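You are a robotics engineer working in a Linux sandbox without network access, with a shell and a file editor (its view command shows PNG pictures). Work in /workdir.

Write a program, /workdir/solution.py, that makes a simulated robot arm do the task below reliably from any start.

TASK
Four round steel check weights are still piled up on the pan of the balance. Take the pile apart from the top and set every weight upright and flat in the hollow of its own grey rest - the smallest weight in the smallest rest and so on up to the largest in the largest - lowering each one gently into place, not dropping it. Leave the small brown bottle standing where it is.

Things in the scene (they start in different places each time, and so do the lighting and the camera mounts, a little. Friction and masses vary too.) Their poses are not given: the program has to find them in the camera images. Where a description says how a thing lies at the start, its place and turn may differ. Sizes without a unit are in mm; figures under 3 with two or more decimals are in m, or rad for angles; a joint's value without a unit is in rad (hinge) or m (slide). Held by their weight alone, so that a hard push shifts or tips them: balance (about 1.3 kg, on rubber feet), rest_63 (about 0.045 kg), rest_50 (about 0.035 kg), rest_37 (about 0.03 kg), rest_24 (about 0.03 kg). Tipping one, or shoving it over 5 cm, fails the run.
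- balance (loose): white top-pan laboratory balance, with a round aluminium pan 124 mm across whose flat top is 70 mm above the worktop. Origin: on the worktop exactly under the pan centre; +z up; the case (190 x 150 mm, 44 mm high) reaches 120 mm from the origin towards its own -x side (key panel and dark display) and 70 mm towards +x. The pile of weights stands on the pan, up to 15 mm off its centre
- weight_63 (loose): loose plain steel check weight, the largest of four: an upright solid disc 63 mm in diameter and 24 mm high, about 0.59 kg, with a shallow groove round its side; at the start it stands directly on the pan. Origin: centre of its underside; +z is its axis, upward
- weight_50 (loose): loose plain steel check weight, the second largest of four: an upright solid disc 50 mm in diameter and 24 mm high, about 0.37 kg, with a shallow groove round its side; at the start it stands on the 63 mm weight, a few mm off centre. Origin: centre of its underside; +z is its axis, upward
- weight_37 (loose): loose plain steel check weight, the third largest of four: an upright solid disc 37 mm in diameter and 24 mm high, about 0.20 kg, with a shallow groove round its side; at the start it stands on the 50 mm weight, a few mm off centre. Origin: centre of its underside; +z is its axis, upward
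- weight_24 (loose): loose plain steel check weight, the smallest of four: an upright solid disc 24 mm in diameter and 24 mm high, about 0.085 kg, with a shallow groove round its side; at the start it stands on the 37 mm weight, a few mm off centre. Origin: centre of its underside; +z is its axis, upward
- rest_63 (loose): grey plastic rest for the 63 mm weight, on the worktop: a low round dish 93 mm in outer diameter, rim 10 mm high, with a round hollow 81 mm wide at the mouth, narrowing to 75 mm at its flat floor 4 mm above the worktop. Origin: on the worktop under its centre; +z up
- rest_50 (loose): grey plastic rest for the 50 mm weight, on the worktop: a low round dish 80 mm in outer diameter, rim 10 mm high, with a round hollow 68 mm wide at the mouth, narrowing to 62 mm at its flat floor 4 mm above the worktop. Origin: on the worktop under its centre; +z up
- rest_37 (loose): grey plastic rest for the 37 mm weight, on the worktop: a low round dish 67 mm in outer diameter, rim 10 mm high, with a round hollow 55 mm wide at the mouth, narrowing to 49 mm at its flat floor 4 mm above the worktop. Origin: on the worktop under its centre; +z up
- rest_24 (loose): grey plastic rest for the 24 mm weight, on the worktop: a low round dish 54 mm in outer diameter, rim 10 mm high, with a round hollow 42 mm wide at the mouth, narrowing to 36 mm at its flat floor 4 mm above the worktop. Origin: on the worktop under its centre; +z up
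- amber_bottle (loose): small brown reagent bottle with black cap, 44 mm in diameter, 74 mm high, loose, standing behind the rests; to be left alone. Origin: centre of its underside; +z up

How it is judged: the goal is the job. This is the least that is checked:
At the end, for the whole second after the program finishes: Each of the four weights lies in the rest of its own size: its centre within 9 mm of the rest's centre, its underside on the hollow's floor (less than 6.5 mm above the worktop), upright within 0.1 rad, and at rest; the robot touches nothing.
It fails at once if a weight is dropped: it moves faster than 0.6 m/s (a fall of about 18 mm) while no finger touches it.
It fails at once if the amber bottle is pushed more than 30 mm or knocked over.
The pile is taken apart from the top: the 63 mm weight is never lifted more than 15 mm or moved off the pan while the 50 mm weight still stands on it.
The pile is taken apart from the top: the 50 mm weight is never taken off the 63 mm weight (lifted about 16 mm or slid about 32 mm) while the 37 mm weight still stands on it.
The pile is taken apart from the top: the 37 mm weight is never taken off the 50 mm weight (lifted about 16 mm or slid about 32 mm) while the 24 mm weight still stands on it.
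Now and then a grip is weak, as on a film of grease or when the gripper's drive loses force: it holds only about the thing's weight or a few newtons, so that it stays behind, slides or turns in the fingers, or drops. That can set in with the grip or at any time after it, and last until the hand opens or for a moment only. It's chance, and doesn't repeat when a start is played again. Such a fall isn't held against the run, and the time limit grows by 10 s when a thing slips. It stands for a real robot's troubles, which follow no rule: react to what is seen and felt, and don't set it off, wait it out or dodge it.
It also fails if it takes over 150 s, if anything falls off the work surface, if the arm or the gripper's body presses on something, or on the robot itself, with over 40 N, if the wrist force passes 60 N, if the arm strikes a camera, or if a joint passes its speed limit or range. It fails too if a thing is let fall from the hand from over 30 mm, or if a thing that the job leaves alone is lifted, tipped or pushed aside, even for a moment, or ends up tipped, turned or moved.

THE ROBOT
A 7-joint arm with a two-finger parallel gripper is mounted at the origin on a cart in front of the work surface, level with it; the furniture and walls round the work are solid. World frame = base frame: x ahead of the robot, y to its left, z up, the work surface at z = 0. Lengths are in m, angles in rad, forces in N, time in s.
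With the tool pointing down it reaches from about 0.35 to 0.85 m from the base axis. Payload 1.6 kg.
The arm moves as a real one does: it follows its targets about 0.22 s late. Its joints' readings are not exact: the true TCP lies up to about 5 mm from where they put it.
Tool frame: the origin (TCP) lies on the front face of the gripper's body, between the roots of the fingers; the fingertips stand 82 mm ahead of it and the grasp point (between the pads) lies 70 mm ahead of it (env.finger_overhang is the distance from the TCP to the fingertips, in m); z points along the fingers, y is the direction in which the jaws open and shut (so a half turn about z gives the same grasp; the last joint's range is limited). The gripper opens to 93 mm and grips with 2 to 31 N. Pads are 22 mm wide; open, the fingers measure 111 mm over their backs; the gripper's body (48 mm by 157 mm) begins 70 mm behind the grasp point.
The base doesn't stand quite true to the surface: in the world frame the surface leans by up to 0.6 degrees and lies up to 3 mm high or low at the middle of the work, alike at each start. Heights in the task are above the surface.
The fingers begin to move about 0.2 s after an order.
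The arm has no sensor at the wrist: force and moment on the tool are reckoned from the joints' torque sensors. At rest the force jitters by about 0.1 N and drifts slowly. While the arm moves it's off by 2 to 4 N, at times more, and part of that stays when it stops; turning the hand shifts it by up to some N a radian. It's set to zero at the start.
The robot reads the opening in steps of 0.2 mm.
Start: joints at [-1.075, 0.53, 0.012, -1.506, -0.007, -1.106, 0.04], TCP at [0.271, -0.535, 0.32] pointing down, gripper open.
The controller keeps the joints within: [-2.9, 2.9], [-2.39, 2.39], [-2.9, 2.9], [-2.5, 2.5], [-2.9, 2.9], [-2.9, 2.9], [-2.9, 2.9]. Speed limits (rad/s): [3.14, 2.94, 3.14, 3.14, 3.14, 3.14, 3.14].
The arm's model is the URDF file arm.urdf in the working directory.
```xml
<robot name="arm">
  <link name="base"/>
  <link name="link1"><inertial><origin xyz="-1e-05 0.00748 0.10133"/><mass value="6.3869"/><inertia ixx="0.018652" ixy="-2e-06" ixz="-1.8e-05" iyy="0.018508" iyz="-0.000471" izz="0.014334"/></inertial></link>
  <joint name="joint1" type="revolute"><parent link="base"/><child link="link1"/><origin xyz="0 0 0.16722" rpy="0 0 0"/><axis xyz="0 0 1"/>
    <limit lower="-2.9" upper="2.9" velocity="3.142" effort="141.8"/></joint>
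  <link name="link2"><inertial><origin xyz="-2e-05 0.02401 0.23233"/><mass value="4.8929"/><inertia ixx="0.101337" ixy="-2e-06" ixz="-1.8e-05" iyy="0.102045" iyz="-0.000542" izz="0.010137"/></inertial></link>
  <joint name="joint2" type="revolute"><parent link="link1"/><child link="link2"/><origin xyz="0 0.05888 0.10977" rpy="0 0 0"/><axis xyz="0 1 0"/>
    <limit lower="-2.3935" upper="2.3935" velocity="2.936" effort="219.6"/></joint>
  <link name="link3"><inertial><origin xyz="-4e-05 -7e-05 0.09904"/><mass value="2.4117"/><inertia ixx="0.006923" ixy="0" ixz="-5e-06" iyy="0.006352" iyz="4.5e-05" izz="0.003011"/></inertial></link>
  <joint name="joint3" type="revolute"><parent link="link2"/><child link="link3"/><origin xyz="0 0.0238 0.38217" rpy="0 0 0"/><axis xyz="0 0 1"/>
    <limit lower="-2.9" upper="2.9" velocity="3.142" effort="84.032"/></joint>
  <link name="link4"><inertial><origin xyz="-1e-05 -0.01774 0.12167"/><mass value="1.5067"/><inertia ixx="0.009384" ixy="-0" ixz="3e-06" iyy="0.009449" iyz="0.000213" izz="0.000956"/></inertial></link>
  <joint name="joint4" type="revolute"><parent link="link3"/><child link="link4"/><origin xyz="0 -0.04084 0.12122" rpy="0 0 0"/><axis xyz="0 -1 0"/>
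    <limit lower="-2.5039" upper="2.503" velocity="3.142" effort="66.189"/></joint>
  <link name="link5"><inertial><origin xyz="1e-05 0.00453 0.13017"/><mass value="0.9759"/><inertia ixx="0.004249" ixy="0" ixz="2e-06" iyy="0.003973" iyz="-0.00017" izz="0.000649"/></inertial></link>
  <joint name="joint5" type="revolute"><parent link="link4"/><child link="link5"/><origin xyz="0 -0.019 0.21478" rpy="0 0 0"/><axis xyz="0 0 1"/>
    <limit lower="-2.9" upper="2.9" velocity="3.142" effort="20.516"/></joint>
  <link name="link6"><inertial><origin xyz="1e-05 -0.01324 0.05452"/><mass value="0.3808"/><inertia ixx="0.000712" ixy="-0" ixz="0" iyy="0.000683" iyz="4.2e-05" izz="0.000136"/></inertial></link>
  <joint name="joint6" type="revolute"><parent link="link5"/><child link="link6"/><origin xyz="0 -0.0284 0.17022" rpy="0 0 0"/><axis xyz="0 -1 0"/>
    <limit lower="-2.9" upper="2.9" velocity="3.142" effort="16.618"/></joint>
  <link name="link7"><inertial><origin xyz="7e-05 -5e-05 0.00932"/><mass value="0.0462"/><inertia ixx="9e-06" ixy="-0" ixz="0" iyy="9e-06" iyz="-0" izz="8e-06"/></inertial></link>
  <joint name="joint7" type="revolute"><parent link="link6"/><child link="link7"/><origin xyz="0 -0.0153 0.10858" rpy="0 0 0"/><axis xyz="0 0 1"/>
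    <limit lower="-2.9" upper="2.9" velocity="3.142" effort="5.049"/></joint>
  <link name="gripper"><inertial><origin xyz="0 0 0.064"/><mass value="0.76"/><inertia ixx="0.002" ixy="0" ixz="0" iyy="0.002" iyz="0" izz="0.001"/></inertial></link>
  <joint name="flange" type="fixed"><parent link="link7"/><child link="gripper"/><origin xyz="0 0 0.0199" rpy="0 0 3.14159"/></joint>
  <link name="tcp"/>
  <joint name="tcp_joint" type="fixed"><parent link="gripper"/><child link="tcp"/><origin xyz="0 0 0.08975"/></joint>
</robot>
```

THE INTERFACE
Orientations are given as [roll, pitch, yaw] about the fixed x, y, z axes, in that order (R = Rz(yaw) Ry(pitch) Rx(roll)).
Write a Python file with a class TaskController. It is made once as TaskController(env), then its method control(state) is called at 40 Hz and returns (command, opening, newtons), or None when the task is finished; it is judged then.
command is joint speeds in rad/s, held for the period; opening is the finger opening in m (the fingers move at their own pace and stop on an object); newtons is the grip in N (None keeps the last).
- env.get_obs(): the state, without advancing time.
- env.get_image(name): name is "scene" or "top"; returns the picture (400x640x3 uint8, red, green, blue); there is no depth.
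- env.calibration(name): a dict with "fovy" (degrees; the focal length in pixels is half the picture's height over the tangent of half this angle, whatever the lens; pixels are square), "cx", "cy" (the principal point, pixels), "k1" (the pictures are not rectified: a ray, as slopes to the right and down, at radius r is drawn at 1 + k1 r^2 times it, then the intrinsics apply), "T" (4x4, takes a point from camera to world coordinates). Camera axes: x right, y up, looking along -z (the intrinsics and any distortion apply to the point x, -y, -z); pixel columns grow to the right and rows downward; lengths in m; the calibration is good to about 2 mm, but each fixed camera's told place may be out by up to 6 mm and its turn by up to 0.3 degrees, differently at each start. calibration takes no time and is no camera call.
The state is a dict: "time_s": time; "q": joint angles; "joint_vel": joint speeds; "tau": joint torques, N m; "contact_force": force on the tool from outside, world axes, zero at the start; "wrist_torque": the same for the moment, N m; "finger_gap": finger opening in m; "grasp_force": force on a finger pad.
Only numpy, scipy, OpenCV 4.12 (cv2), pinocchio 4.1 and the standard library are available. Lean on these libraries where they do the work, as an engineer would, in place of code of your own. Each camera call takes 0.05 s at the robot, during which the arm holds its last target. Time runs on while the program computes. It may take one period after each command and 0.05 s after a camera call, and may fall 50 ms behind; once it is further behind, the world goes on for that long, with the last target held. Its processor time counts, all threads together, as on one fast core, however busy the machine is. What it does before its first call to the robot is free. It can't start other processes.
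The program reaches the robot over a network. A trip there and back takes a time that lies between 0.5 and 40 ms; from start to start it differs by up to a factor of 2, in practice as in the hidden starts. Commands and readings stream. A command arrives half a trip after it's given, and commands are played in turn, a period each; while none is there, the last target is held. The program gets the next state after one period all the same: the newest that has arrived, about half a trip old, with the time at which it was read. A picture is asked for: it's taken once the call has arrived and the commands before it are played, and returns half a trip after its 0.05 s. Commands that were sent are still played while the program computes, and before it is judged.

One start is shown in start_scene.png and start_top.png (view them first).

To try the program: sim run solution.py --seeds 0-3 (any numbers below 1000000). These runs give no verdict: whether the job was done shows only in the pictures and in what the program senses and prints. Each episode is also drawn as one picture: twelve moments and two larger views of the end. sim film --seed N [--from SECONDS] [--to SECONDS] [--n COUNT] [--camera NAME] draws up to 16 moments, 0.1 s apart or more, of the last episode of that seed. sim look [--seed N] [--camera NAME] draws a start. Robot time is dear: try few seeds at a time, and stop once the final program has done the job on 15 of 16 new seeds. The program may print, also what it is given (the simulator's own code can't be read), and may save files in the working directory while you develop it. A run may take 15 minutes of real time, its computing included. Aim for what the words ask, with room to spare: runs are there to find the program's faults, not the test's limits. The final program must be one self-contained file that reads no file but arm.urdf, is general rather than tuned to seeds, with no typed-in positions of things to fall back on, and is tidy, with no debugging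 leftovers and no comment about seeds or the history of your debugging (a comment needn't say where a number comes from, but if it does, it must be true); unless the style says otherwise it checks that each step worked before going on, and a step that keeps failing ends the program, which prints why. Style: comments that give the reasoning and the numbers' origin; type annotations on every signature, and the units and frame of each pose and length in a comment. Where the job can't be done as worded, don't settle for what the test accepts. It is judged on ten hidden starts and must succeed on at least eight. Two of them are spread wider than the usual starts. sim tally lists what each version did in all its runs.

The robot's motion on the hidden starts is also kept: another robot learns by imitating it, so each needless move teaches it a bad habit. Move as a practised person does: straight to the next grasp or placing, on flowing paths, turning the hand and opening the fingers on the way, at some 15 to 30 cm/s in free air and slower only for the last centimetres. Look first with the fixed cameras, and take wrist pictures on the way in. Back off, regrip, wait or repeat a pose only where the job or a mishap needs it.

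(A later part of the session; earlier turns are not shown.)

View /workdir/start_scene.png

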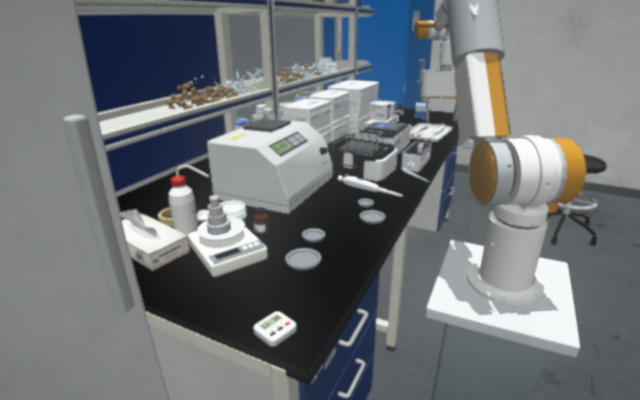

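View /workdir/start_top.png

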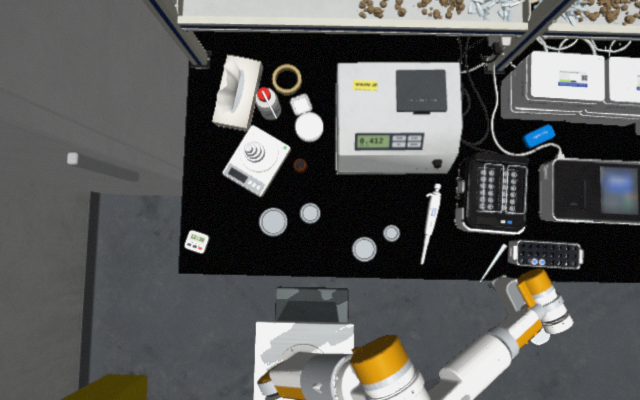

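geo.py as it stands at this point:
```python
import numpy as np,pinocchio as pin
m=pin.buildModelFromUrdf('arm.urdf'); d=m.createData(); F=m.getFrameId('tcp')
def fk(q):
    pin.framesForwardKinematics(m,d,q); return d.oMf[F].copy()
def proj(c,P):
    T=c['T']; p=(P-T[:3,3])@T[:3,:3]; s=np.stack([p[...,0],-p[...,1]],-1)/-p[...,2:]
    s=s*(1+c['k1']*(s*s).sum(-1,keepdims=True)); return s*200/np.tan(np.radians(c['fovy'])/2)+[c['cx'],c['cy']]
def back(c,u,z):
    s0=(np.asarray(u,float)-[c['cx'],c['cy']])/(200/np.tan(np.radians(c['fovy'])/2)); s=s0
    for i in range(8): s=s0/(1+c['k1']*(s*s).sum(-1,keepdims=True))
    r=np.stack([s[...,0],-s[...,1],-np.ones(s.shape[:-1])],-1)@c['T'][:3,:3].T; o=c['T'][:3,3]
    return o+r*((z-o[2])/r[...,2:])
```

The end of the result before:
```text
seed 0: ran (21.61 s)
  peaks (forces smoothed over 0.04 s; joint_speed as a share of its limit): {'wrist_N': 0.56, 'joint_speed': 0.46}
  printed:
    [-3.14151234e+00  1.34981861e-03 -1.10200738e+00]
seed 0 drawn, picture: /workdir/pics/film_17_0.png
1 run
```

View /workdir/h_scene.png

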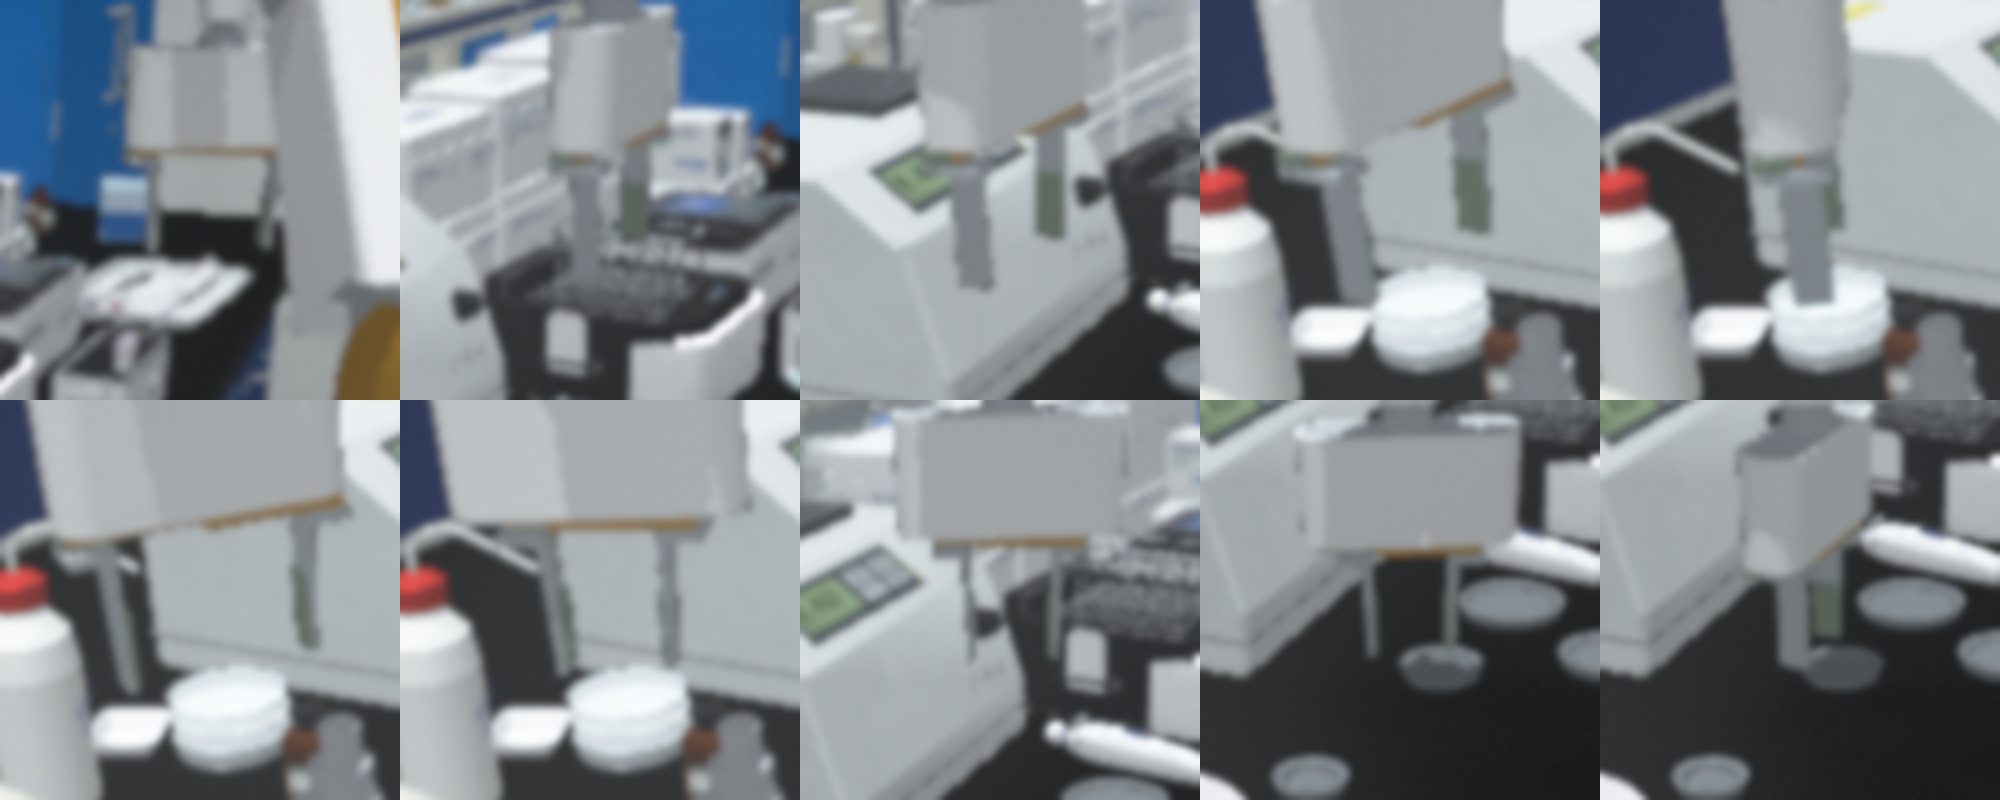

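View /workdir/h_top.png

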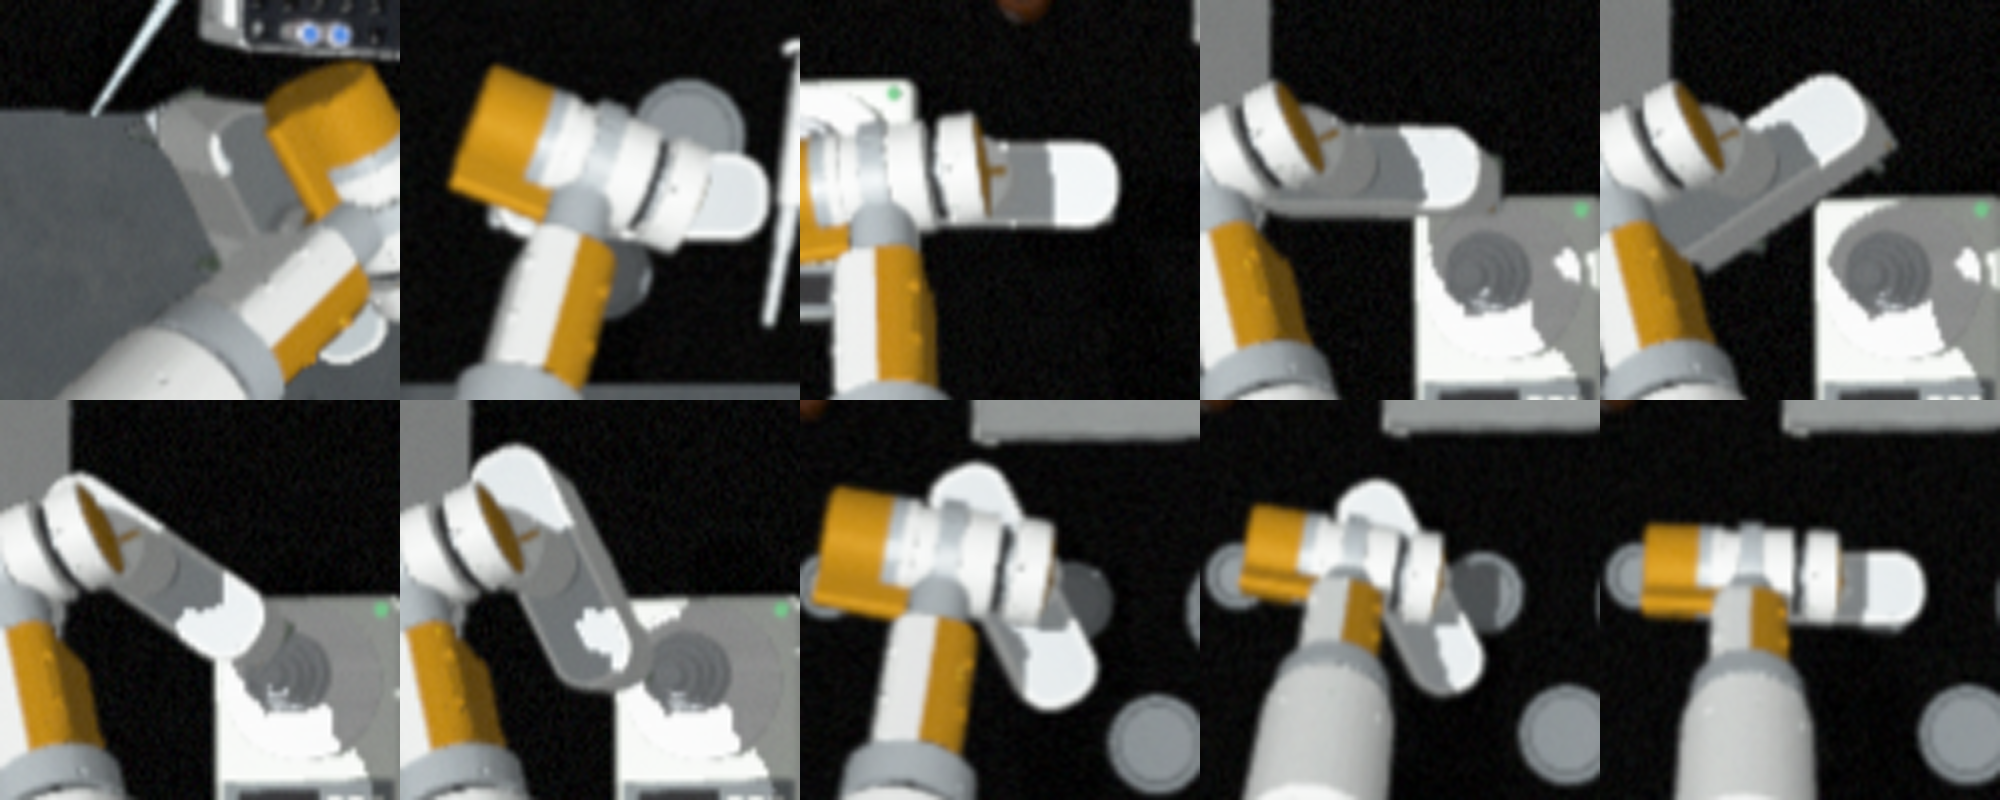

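```bash
cd /workdir; python3 -c "import matplotlib; print(matplotlib.__version__)"; cat > a2.py <<'E'
import pickle,glob,cv2,numpy as np
from geo import *
np.set_printoptions(precision=4,suppress=True,linewidth=170)
cal,shots,log=pickle.load(open(sorted(glob.glob('data/hand_*'))[-1],'rb'))
for i in list(range(0,115,4))+list(range(405,440,2))+list(range(560,650,4)):
    s,q,op=log[i]; print(i,round(s['time_s'],4),fk(q).translation,fk(s['q']).translation,s['contact_force'].round(2),round(s['finger_gap'],4),op)
for f in sorted(glob.glob('data/start_*')):
    D=pickle.load(open(f,'rb')); c,im=D['top']; g=cv2.cvtColor(im[0],cv2.COLOR_RGB2GRAY)
    n,l,st,ce=cv2.connectedComponentsWithStats((g>80).astype('uint8'))
    o=[]
    for k in range(1,n):
        p=back(c,ce[k],0.01)
        if .3<p[0]<.72 and -.4<p[1]<.4 and st[k,4]>120 and st[k,4]<8000: o.append((int(st[k,4]),*p[:2].round(3).tolist()))
    print(sorted(o))
E
python3 a2.py
```

View /workdir/pics/film_17_0.png

```text
0 0.0 [ 0.271  -0.5351  0.3196] [ 0.271  -0.5351  0.3196] [0. 0. 0.] 0.0932 0.093
4 0.2167 [ 0.2713 -0.5347  0.3196] [ 0.271  -0.5351  0.3196] [-0.03  0.03 -0.03] 0.0932 0.093
8 0.3167 [ 0.2726 -0.5322  0.3196] [ 0.271  -0.5351  0.3196] [-0.1  -0.19  0.02] 0.0932 0.093
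12 0.4167 [ 0.2758 -0.5262  0.3196] [ 0.2713 -0.5347  0.3197] [-0.2  -0.47  0.02] 0.093 0.093
16 0.5167 [ 0.2814 -0.5157  0.3196] [ 0.2728 -0.5322  0.3197] [-0.42 -0.91 -0.5 ] 0.093 0.093
20 0.6167 [ 0.2896 -0.5004  0.3196] [ 0.2758 -0.526   0.3197] [-0.45 -1.04 -0.69] 0.093 0.093
24 0.7167 [ 0.3002 -0.4804  0.3196] [ 0.2811 -0.5158  0.3199] [-1.03 -0.18 -1.11] 0.093 0.093
28 0.8167 [ 0.3131 -0.4563  0.3197] [ 0.2894 -0.5011  0.3201] [-1.35  0.23 -0.09] 0.093 0.093
32 0.9167 [ 0.3279 -0.4287  0.3197] [ 0.3    -0.4821  0.3204] [-1.46 -0.45 -0.48] 0.093 0.093
36 1.0167 [ 0.3439 -0.3987  0.3197] [ 0.3125 -0.4591  0.3206] [-1.88 -0.25 -0.64] 0.093 0.093
40 1.1167 [ 0.3605 -0.3675  0.3198] [ 0.3268 -0.4327  0.3208] [-3.07 -0.14 -1.22] 0.093 0.093
44 1.2167 [ 0.3772 -0.3363  0.3198] [ 0.3425 -0.4037  0.321 ] [-2.4  -0.14 -0.73] 0.093 0.093
48 1.3167 [ 0.3932 -0.3064  0.3199] [ 0.3589 -0.3734  0.3212] [-4.71 -0.02 -0.3 ] 0.093 0.093
52 1.4167 [ 0.4079 -0.2788  0.3199] [ 0.3752 -0.3427  0.3214] [-4.9   0.57 -1.14] 0.093 0.093
56 1.5167 [ 0.4208 -0.2546  0.3199] [ 0.3909 -0.3131  0.3215] [-5.21 -0.5  -0.13] 0.093 0.093
60 1.6167 [ 0.4315 -0.2347  0.32  ] [ 0.4054 -0.2855  0.3215] [-5.18 -1.11 -0.6 ] 0.093 0.093
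64 1.7167 [ 0.4396 -0.2194  0.32  ] [ 0.4182 -0.261   0.3214] [-6.08 -1.01 -1.11] 0.093 0.093
68 1.8167 [ 0.4452 -0.2089  0.32  ] [ 0.4292 -0.24    0.3214] [-5.5  -1.73 -1.08] 0.093 0.093
72 1.9167 [ 0.4485 -0.2029  0.32  ] [ 0.4375 -0.2236  0.3214] [-5.81 -1.67 -1.09] 0.093 0.093
76 2.0167 [ 0.4498 -0.2004  0.32  ] [ 0.4427 -0.2118  0.3212] [-6.76 -0.97 -1.24] 0.093 0.093
80 2.1167 [ 0.45 -0.2   0.32] [ 0.4465 -0.205   0.3212] [-7.18 -1.47 -1.85] 0.093 0.093
84 2.2167 [ 0.45 -0.2   0.32] [ 0.4486 -0.2022  0.3209] [-7.39 -1.43 -2.03] 0.093 0.093
88 2.3167 [ 0.45 -0.2   0.32] [ 0.4493 -0.2013  0.3205] [-7.58 -1.52 -1.78] 0.093 0.093
92 2.4167 [ 0.45 -0.2   0.32] [ 0.4497 -0.2008  0.3204] [-7.71 -1.71 -2.17] 0.093 0.093
96 2.5167 [ 0.45 -0.2   0.32] [ 0.4499 -0.2005  0.3205] [-7.56 -1.73 -1.98] 0.093 0.093
100 2.6167 [ 0.45 -0.2   0.32] [ 0.45   -0.2004  0.3206] [-7.49 -1.71 -2.  ] 0.093 0.093
104 2.7167 [ 0.45 -0.2   0.32] [ 0.45   -0.2004  0.3206] [-7.55 -1.59 -1.98] 0.093 0.093
108 2.8167 [ 0.45 -0.2   0.32] [ 0.4501 -0.2003  0.3206] [-7.4  -1.9  -2.04] 0.093 0.093
112 3.0417 [ 0.4501 -0.1993  0.3199] [ 0.4502 -0.2001  0.3206] [-7.49 -1.71 -1.98] 0.093 0.093
405 10.725 [0.58 0.25 0.28] [0.5805 0.2506 0.2804] [-4.46 -0.29  0.4 ] 0.093 0.093
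407 10.775 [0.58 0.25 0.28] [0.5806 0.2508 0.2804] [-4.56  0.06  0.34] 0.093 0.093
409 10.825 [0.58 0.25 0.28] [0.5806 0.251  0.2803] [-4.42 -0.16  0.55] 0.093 0.093
411 10.875 [0.58 0.25 0.28] [0.5805 0.251  0.2803] [-4.44  0.27  0.6 ] 0.093 0.093
413 10.925 [0.58 0.25 0.28] [0.5805 0.2511 0.2804] [-4.38  0.32  0.15] 0.093 0.093
415 10.975 [0.58 0.25 0.28] [0.5804 0.2511 0.2804] [-4.02  0.19  0.07] 0.093 0.093
417 11.025 [0.58 0.25 0.28] [0.5803 0.251  0.2805] [-4.05  0.41 -0.01] 0.093 0.093
419 11.075 [0.58 0.25 0.28] [0.5803 0.2507 0.2806] [-4.23  0.38 -0.28] 0.093 0.093
421 11.125 [0.58 0.25 0.28] [0.5803 0.2504 0.2807] [-4.12  0.14 -0.31] 0.093 0.093
423 11.175 [0.58 0.25 0.28] [0.5804 0.2502 0.2807] [-4.32  0.11 -0.44] 0.093 0.093
425 11.225 [0.58 0.25 0.28] [0.5804 0.2501 0.2807] [-4.15  0.19 -0.35] 0.093 0.093
427 11.275 [0.58 0.25 0.28] [0.5803 0.2501 0.2807] [-4.53  0.21 -0.54] 0.093 0.093
429 11.325 [0.58 0.25 0.28] [0.5803 0.2501 0.2806] [-4.46  0.25 -0.51] 0.093 0.093
431 11.375 [0.58 0.25 0.28] [0.5803 0.2501 0.2806] [-4.44  0.07 -0.61] 0.093 0.093
433 11.425 [0.58 0.25 0.28] [0.5803 0.2501 0.2806] [-4.31  0.23 -0.45] 0.093 0.093
435 11.475 [0.58 0.25 0.28] [0.5803 0.2501 0.2806] [-4.36  0.24 -0.63] 0.093 0.093
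437 11.6417 [0.58 0.25 0.28] [0.5803 0.25   0.2807] [-4.56  0.21 -0.39] 0.093 0.05
439 11.6917 [0.58 0.25 0.28] [0.5802 0.25   0.2807] [-4.52  0.32 -0.43] 0.093 0.05
560 14.8333 [ 0.5061 -0.0733  0.28  ] [ 0.5196 -0.0193  0.2815] [-0.31 -0.2  -0.2 ] 0.05 0.05
564 14.9333 [ 0.5028 -0.0876  0.28  ] [ 0.5131 -0.0463  0.2815] [ 0.03  0.25 -0.88] 0.05 0.05
568 15.0333 [ 0.5009 -0.096   0.28  ] [ 0.5078 -0.0675  0.2814] [-0.66  0.07 -0.35] 0.05 0.05
572 15.1333 [ 0.5001 -0.0994  0.28  ] [ 0.504  -0.0829  0.2813] [-1.74 -0.02  0.02] 0.05 0.05
576 15.2333 [ 0.5  -0.1   0.28] [ 0.5018 -0.0923  0.2811] [-0.92 -0.45  0.24] 0.05 0.05
580 15.3333 [ 0.5  -0.1   0.28] [ 0.5009 -0.0967  0.2808] [-0.78 -0.09  0.05] 0.05 0.05
584 15.4333 [ 0.5  -0.1   0.28] [ 0.5006 -0.0983  0.2806] [-0.94 -0.16 -0.36] 0.05 0.05
588 15.5333 [ 0.5  -0.1   0.28] [ 0.5005 -0.099   0.2806] [-1.1  -0.21 -0.41] 0.05 0.05
592 15.6333 [ 0.5  -0.1   0.28] [ 0.5004 -0.0993  0.2806] [-0.73 -0.15 -0.45] 0.05 0.05
596 15.7333 [ 0.5  -0.1   0.28] [ 0.5003 -0.0996  0.2806] [-0.65 -0.06 -0.38] 0.05 0.05
600 15.8333 [ 0.5  -0.1   0.28] [ 0.5003 -0.0998  0.2806] [-0.78  0.03 -0.35] 0.05 0.05
604 15.9333 [ 0.5  -0.1   0.28] [ 0.5003 -0.0999  0.2806] [-0.65  0.19 -0.39] 0.05 0.05
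608 16.1583 [ 0.5    -0.1     0.2792] [ 0.5003 -0.1001  0.2806] [-0.77  0.29 -0.55] 0.05 0.05
612 16.2583 [ 0.5    -0.1     0.2747] [ 0.5003 -0.1001  0.2805] [-0.83  0.23 -0.3 ] 0.05 0.05
616 16.3583 [ 0.5    -0.1     0.2645] [ 0.5004 -0.1001  0.2795] [-1.2   0.07  0.18] 0.05 0.05
620 16.4583 [ 0.5    -0.1     0.2485] [ 0.5006 -0.1001  0.2751] [-0.53 -0.11  0.32] 0.05 0.05
624 16.5583 [ 0.5   -0.1    0.228] [ 0.5007 -0.1002  0.2652] [-0.09  0.26  0.09] 0.05 0.05
628 16.6583 [ 0.5   -0.1    0.205] [ 0.5007 -0.1002  0.2499] [-0.93  0.81 -0.21] 0.05 0.05
632 16.7583 [ 0.5   -0.1    0.182] [ 0.5008 -0.1002  0.2308] [-0.9   1.06 -0.86] 0.05 0.05
636 16.8583 [ 0.5    -0.1     0.1615] [ 0.5008 -0.1002  0.2091] [-0.23  0.66 -0.17] 0.05 0.05
640 16.9583 [ 0.5    -0.1     0.1455] [ 0.5005 -0.1001  0.1869] [-0.7  -0.99 -0.88] 0.05 0.05
644 17.0583 [ 0.5    -0.1     0.1353] [ 0.5002 -0.1001  0.1666] [-0.06  0.62  0.32] 0.05 0.05
648 17.1583 [ 0.5    -0.1     0.1308] [ 0.4998 -0.1     0.1502] [-0.71  0.21 -0.14] 0.05 0.05
[(205, 0.539, -0.313), (319, 0.519, -0.028), (442, 0.401, 0.367), (455, 0.563, -0.173), (625, 0.497, -0.399), (627, 0.461, 0.104), (2711, 0.657, 0.204)]
[(202, 0.523, 0.028), (313, 0.51, -0.172), (434, 0.41, 0.362), (465, 0.395, -0.241), (620, 0.504, -0.312), (2753, 0.515, 0.212)]
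[(208, 0.471, -0.106), (311, 0.571, -0.024), (417, 0.41, 0.364), (443, 0.534, -0.192), (612, 0.451, 0.089), (2642, 0.623, 0.218)]
[(205, 0.58, 0.002), (322, 0.433, -0.236), (422, 0.404, 0.355), (461, 0.457, -0.053), (618, 0.55, -0.201), (2698, 0.602, 0.212)]
[(215, 0.463, -0.19), (319, 0.575, 0.011), (443, 0.402, 0.361), (464, 0.515, -0.097), (636, 0.375, -0.247)]
[(207, 0.533, -0.23), (321, 0.503, 0.046), (420, 0.406, 0.36), (446, 0.626, -0.024), (617, 0.432, -0.237), (2628, 0.62, 0.204)]
[(210, 0.473, -0.209), (319, 0.622, 0.031), (421, 0.404, 0.358), (461, 0.534, -0.082), (632, 0.374, -0.254), (2701, 0.478, 0.112)]
[(203, 0.57, -0.207), (323, 0.473, 0.023), (445, 0.406, 0.36), (461, 0.498, -0.093), (611, 0.561, -0.31), (2811, 0.561, 0.301)]
[(209, 0.565, -0.211), (316, 0.621, -0.036), (417, 0.414, 0.363), (461, 0.443, -0.259), (620, 0.513, -0.079), (2617, 0.563, 0.139)]
[(212, 0.471, -0.108), (323, 0.581, -0.045), (429, 0.404, 0.359), (466, 0.381, -0.309), (633, 0.409, -0.196), (2720, 0.588, 0.328)]
[(200, 0.46, -0.273), (309, 0.524, -0.168), (426, 0.406, 0.363), (436, 0.652, 0.018), (608, 0.462, -0.047), (2682, 0.562, 0.306)]
[(197, 0.585, 0.027), (319, 0.476, -0.2), (440, 0.397, 0.359), (450, 0.543, -0.076), (608, 0.558, -0.265), (2752, 0.444, 0.13)]
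[(196, 0.539, 0.089), (304, 0.523, -0.241), (417, 0.407, 0.365), (432, 0.544, -0.1), (606, 0.408, -0.23)]
[(203, 0.534, 0.101), (322, 0.421, -0.088), (430, 0.41, 0.363), (455, 0.656, 0.005), (630, 0.501, -0.221), (2736, 0.657, 0.257)]
[(190, 0.451, -0.285), (326, 0.435, 0.119), (438, 0.401, 0.366), (466, 0.532, -0.163), (632, 0.52, -0.026), (2737, 0.612, 0.27)]
[(223, 0.383, -0.206), (339, 0.48, -0.01), (438, 0.403, 0.364), (482, 0.431, 0.087), (652, 0.475, -0.156), (2798, 0.524, 0.217)]
Traceback (most recent call last):
  File "<string>", line 1, in <module>
    import matplotlib; print(matplotlib.__version__)
    ^^^^^^^^^^^^^^^^^
ModuleNotFoundError: No module named 'matplotlib'
```

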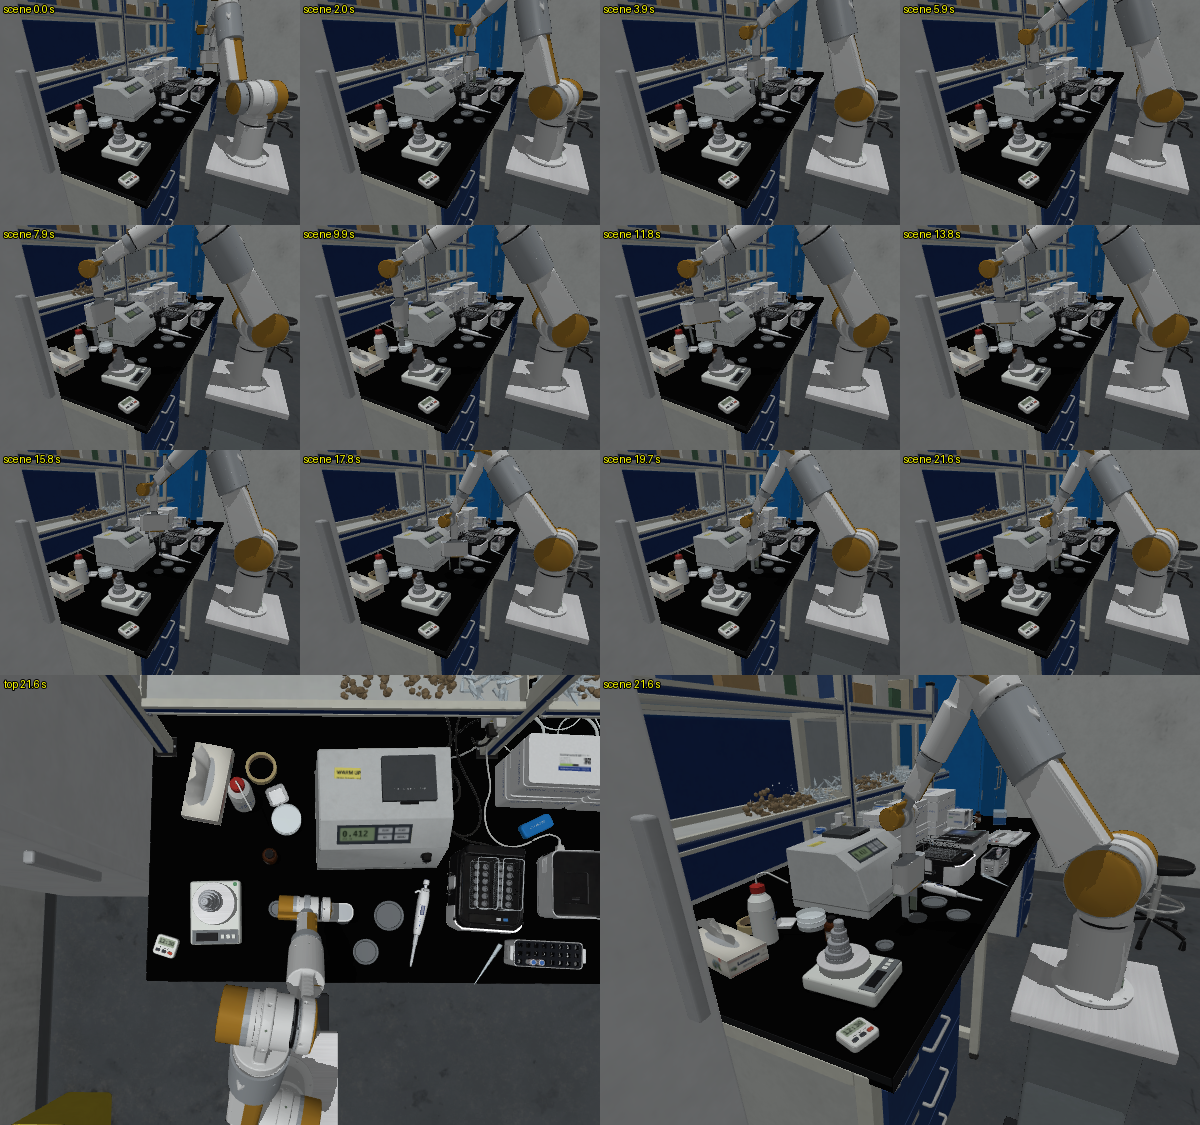

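```bash
cd /workdir; cat > a3.py <<'E'
import pickle,glob,cv2,numpy as np
from geo import *
A=[];B=[]
for f in sorted(glob.glob('data/start_*')):
    D=pickle.load(open(f,'rb')); c,im=D['top']; g=cv2.cvtColor(im[0],cv2.COLOR_RGB2GRAY)
    m=cv2.morphologyEx((g>80).astype('uint8'),cv2.MORPH_OPEN,np.ones((5,5)))
    n,l,st,ce=cv2.connectedComponentsWithStats(m)
    for k in range(1,n):
        p=back(c,ce[k],0.044)
        if .3<p[0]<.72 and -.4<p[1]<.4 and 2000<st[k,4]<3500: P=p+[.025,0,.07]
    for n,L in(('top',A),('scene',B)):
        u=proj(D[n][0],P).round().astype(int); r=30 if n=='top' else 40
        L.append(cv2.resize(D[n][1][0][u[1]-r:u[1]+r,u[0]-r:u[0]+r,::-1],(480,480),interpolation=cv2.INTER_CUBIC))
for n,L in(('top',A),('scene',B)): cv2.imwrite(f'm_{n}.png',np.vstack([np.hstack(L[i:i+4]) for i in range(0,16,4)]))
E
python3 a3.py
```

View /workdir/m_top.png

View /workdir/m_scene.png

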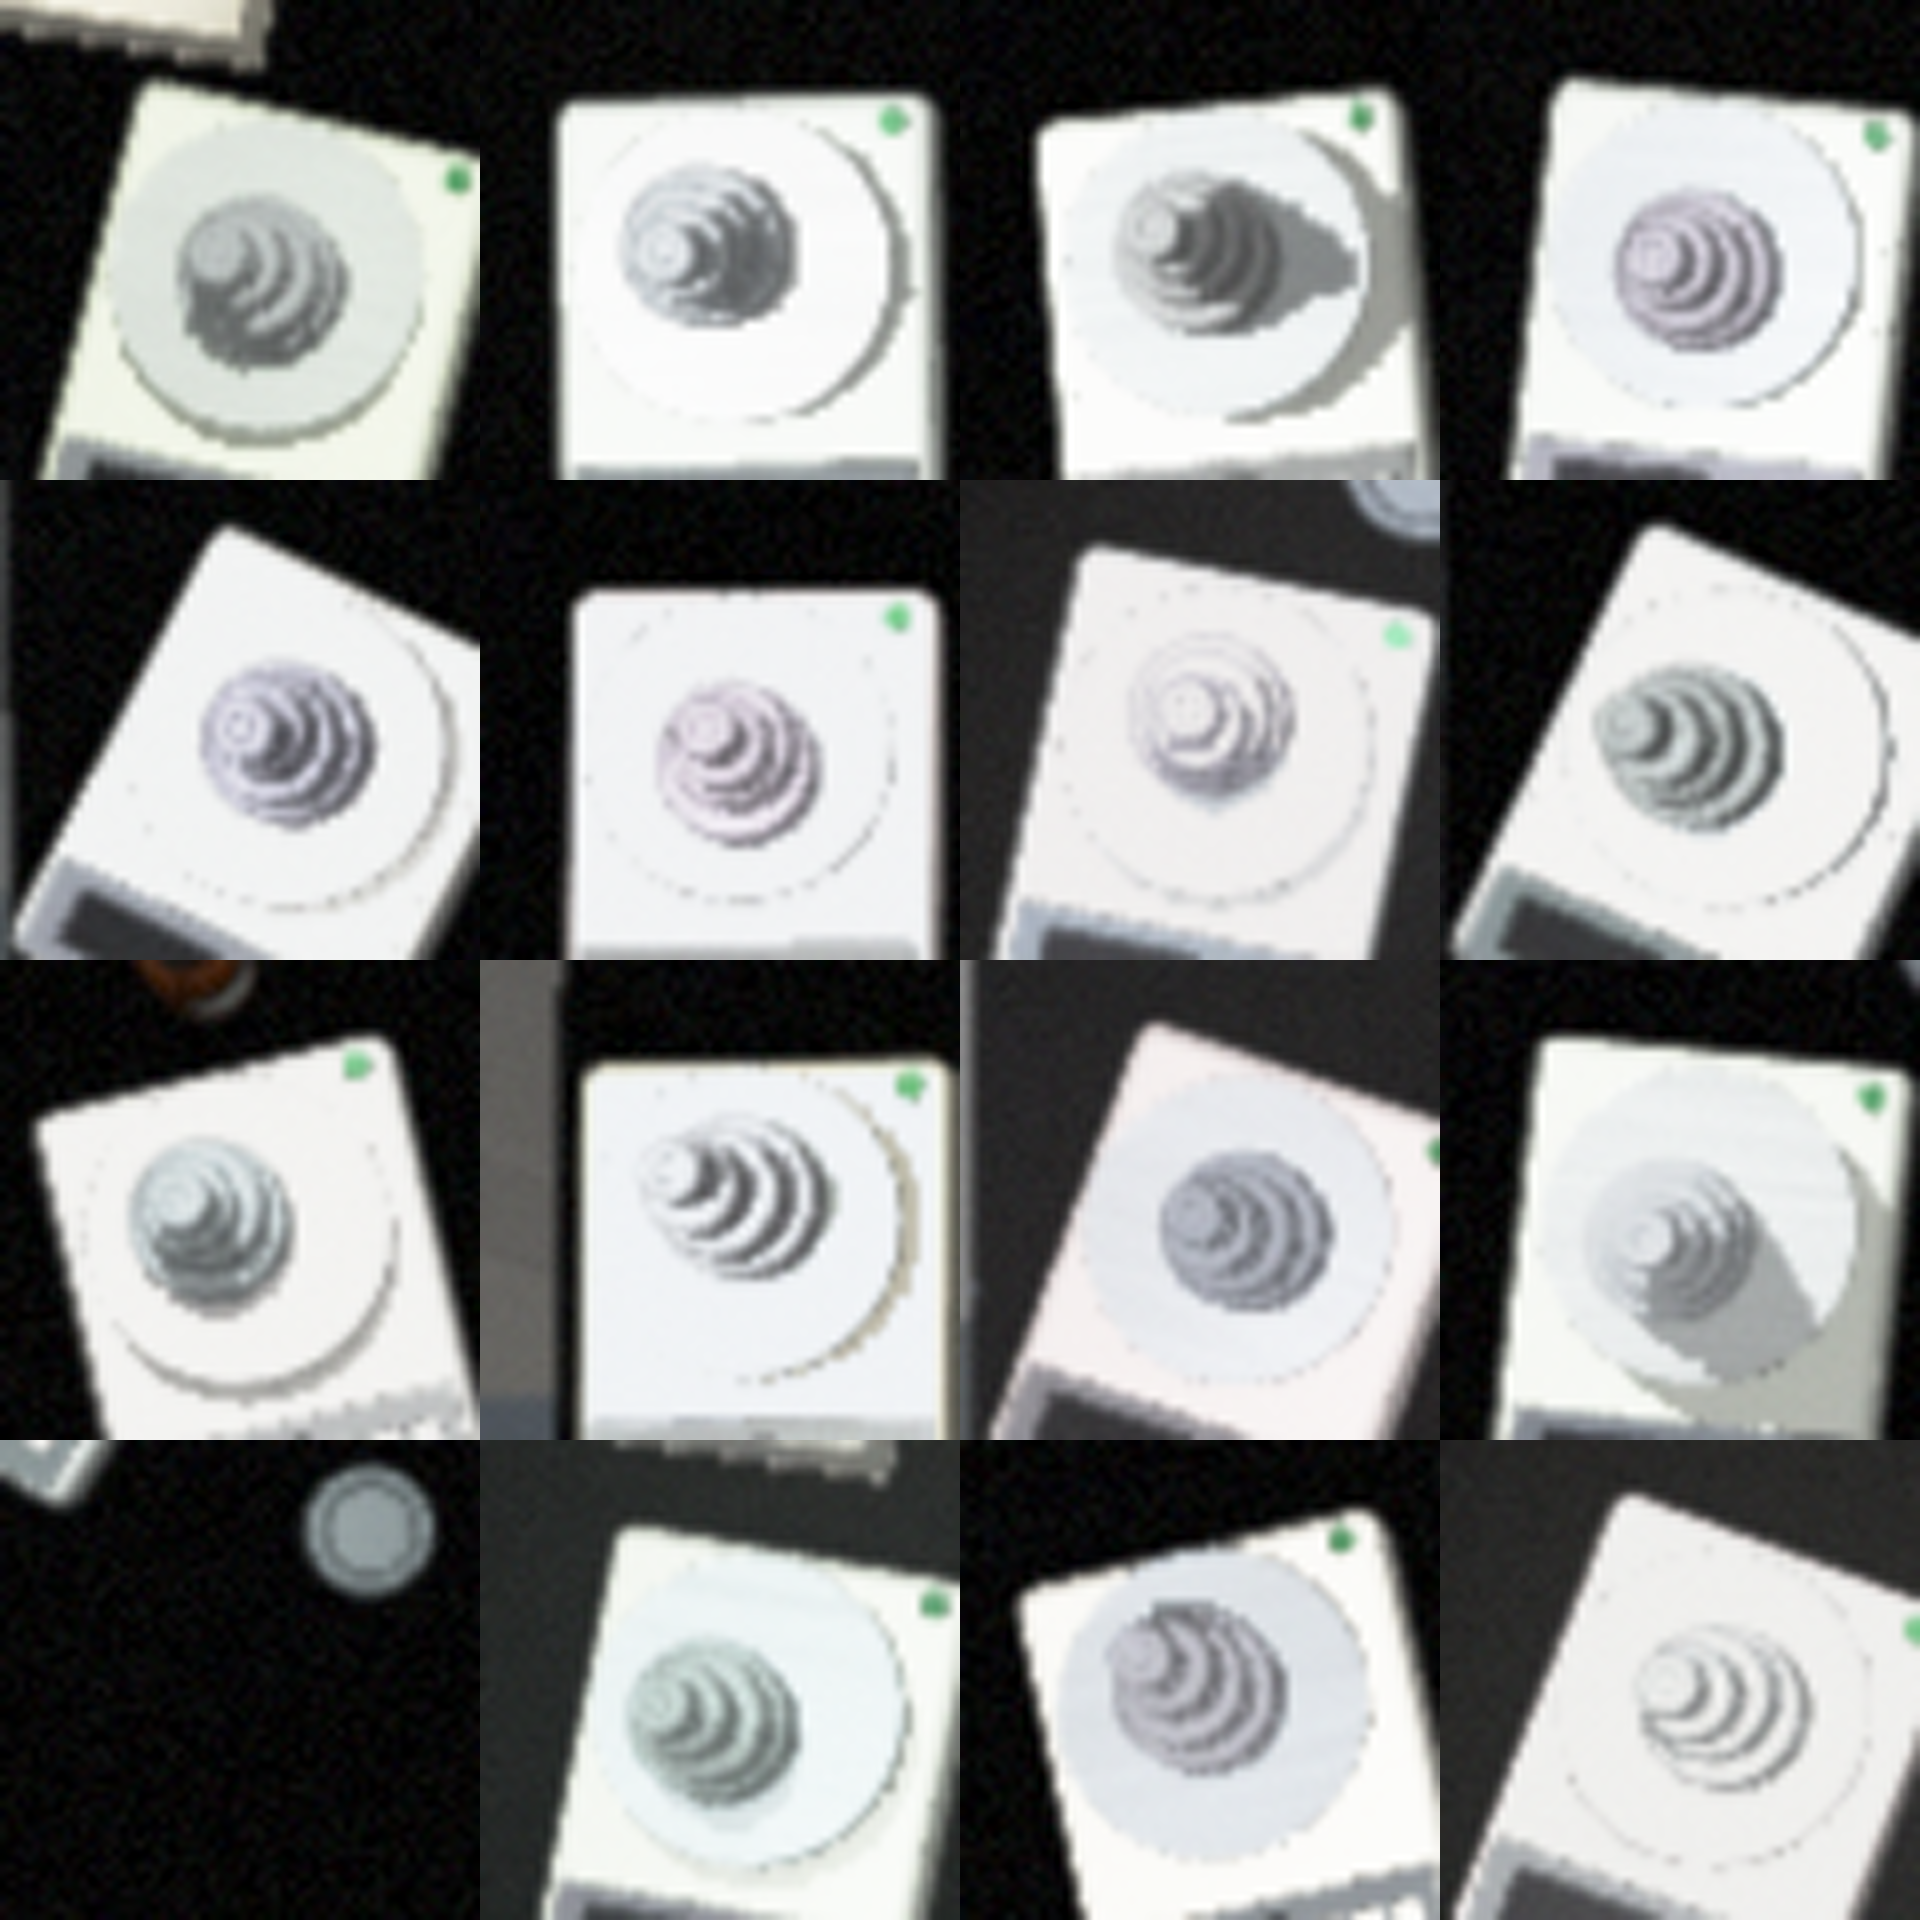

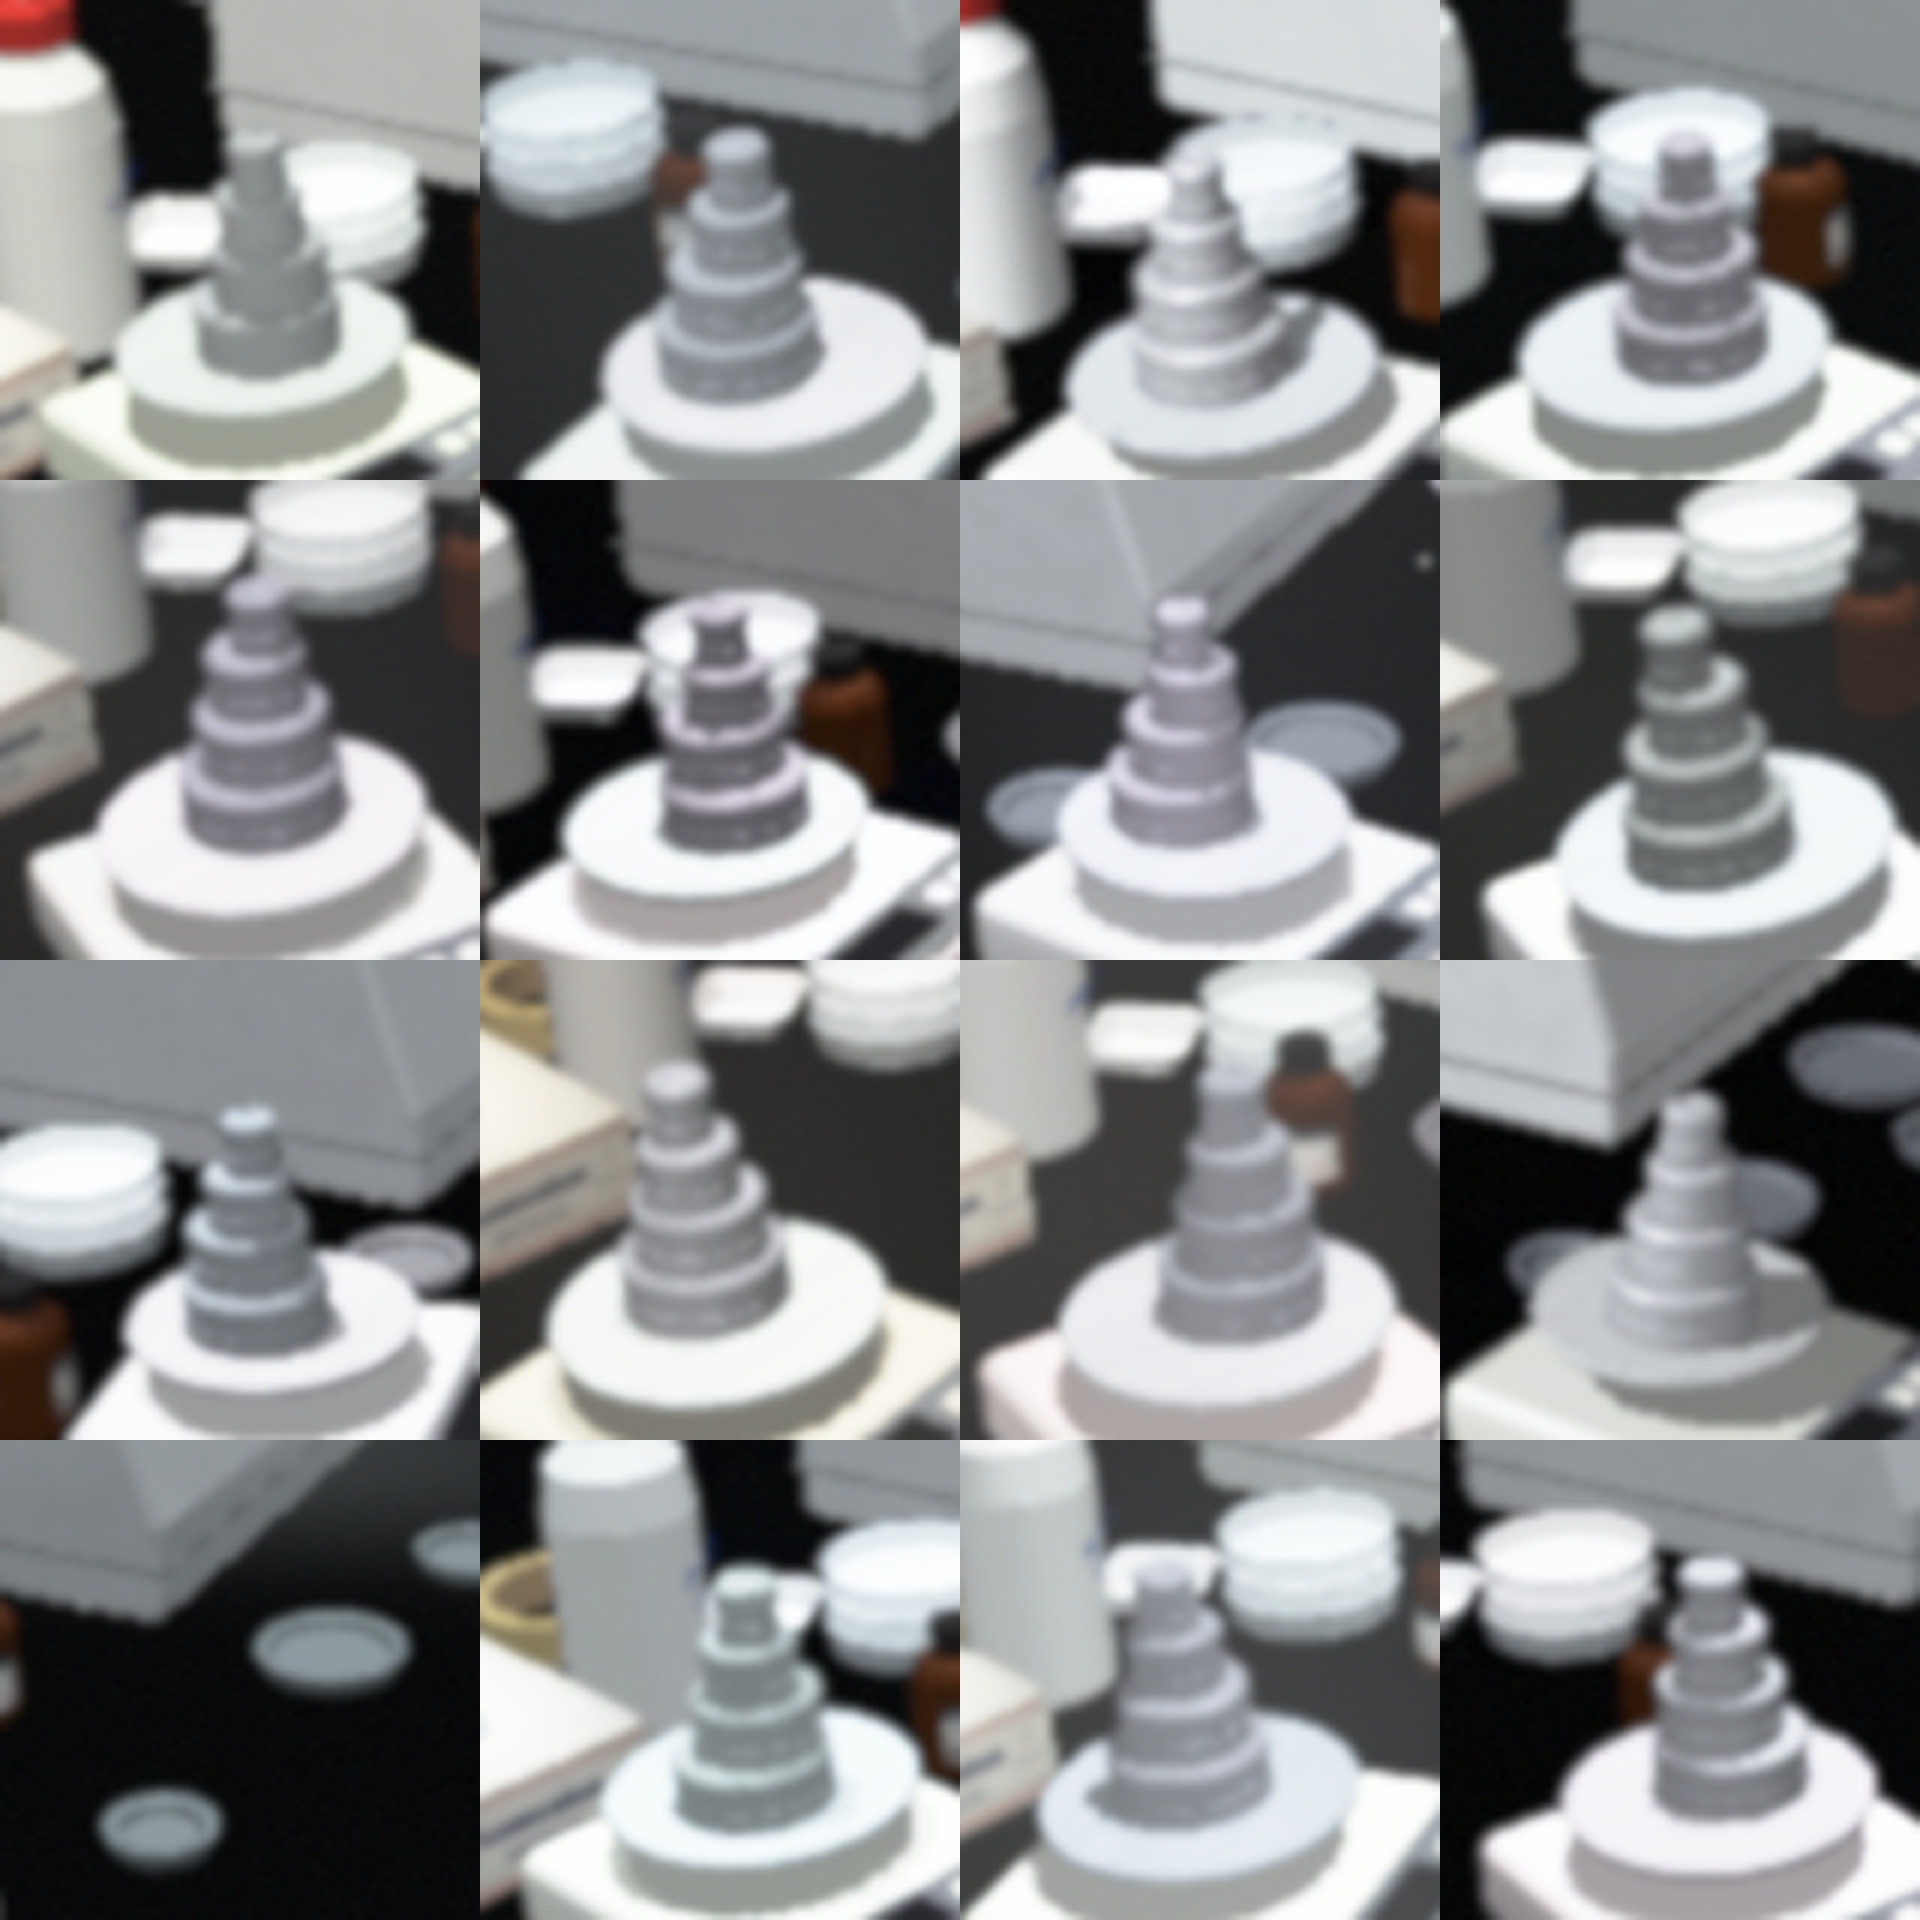

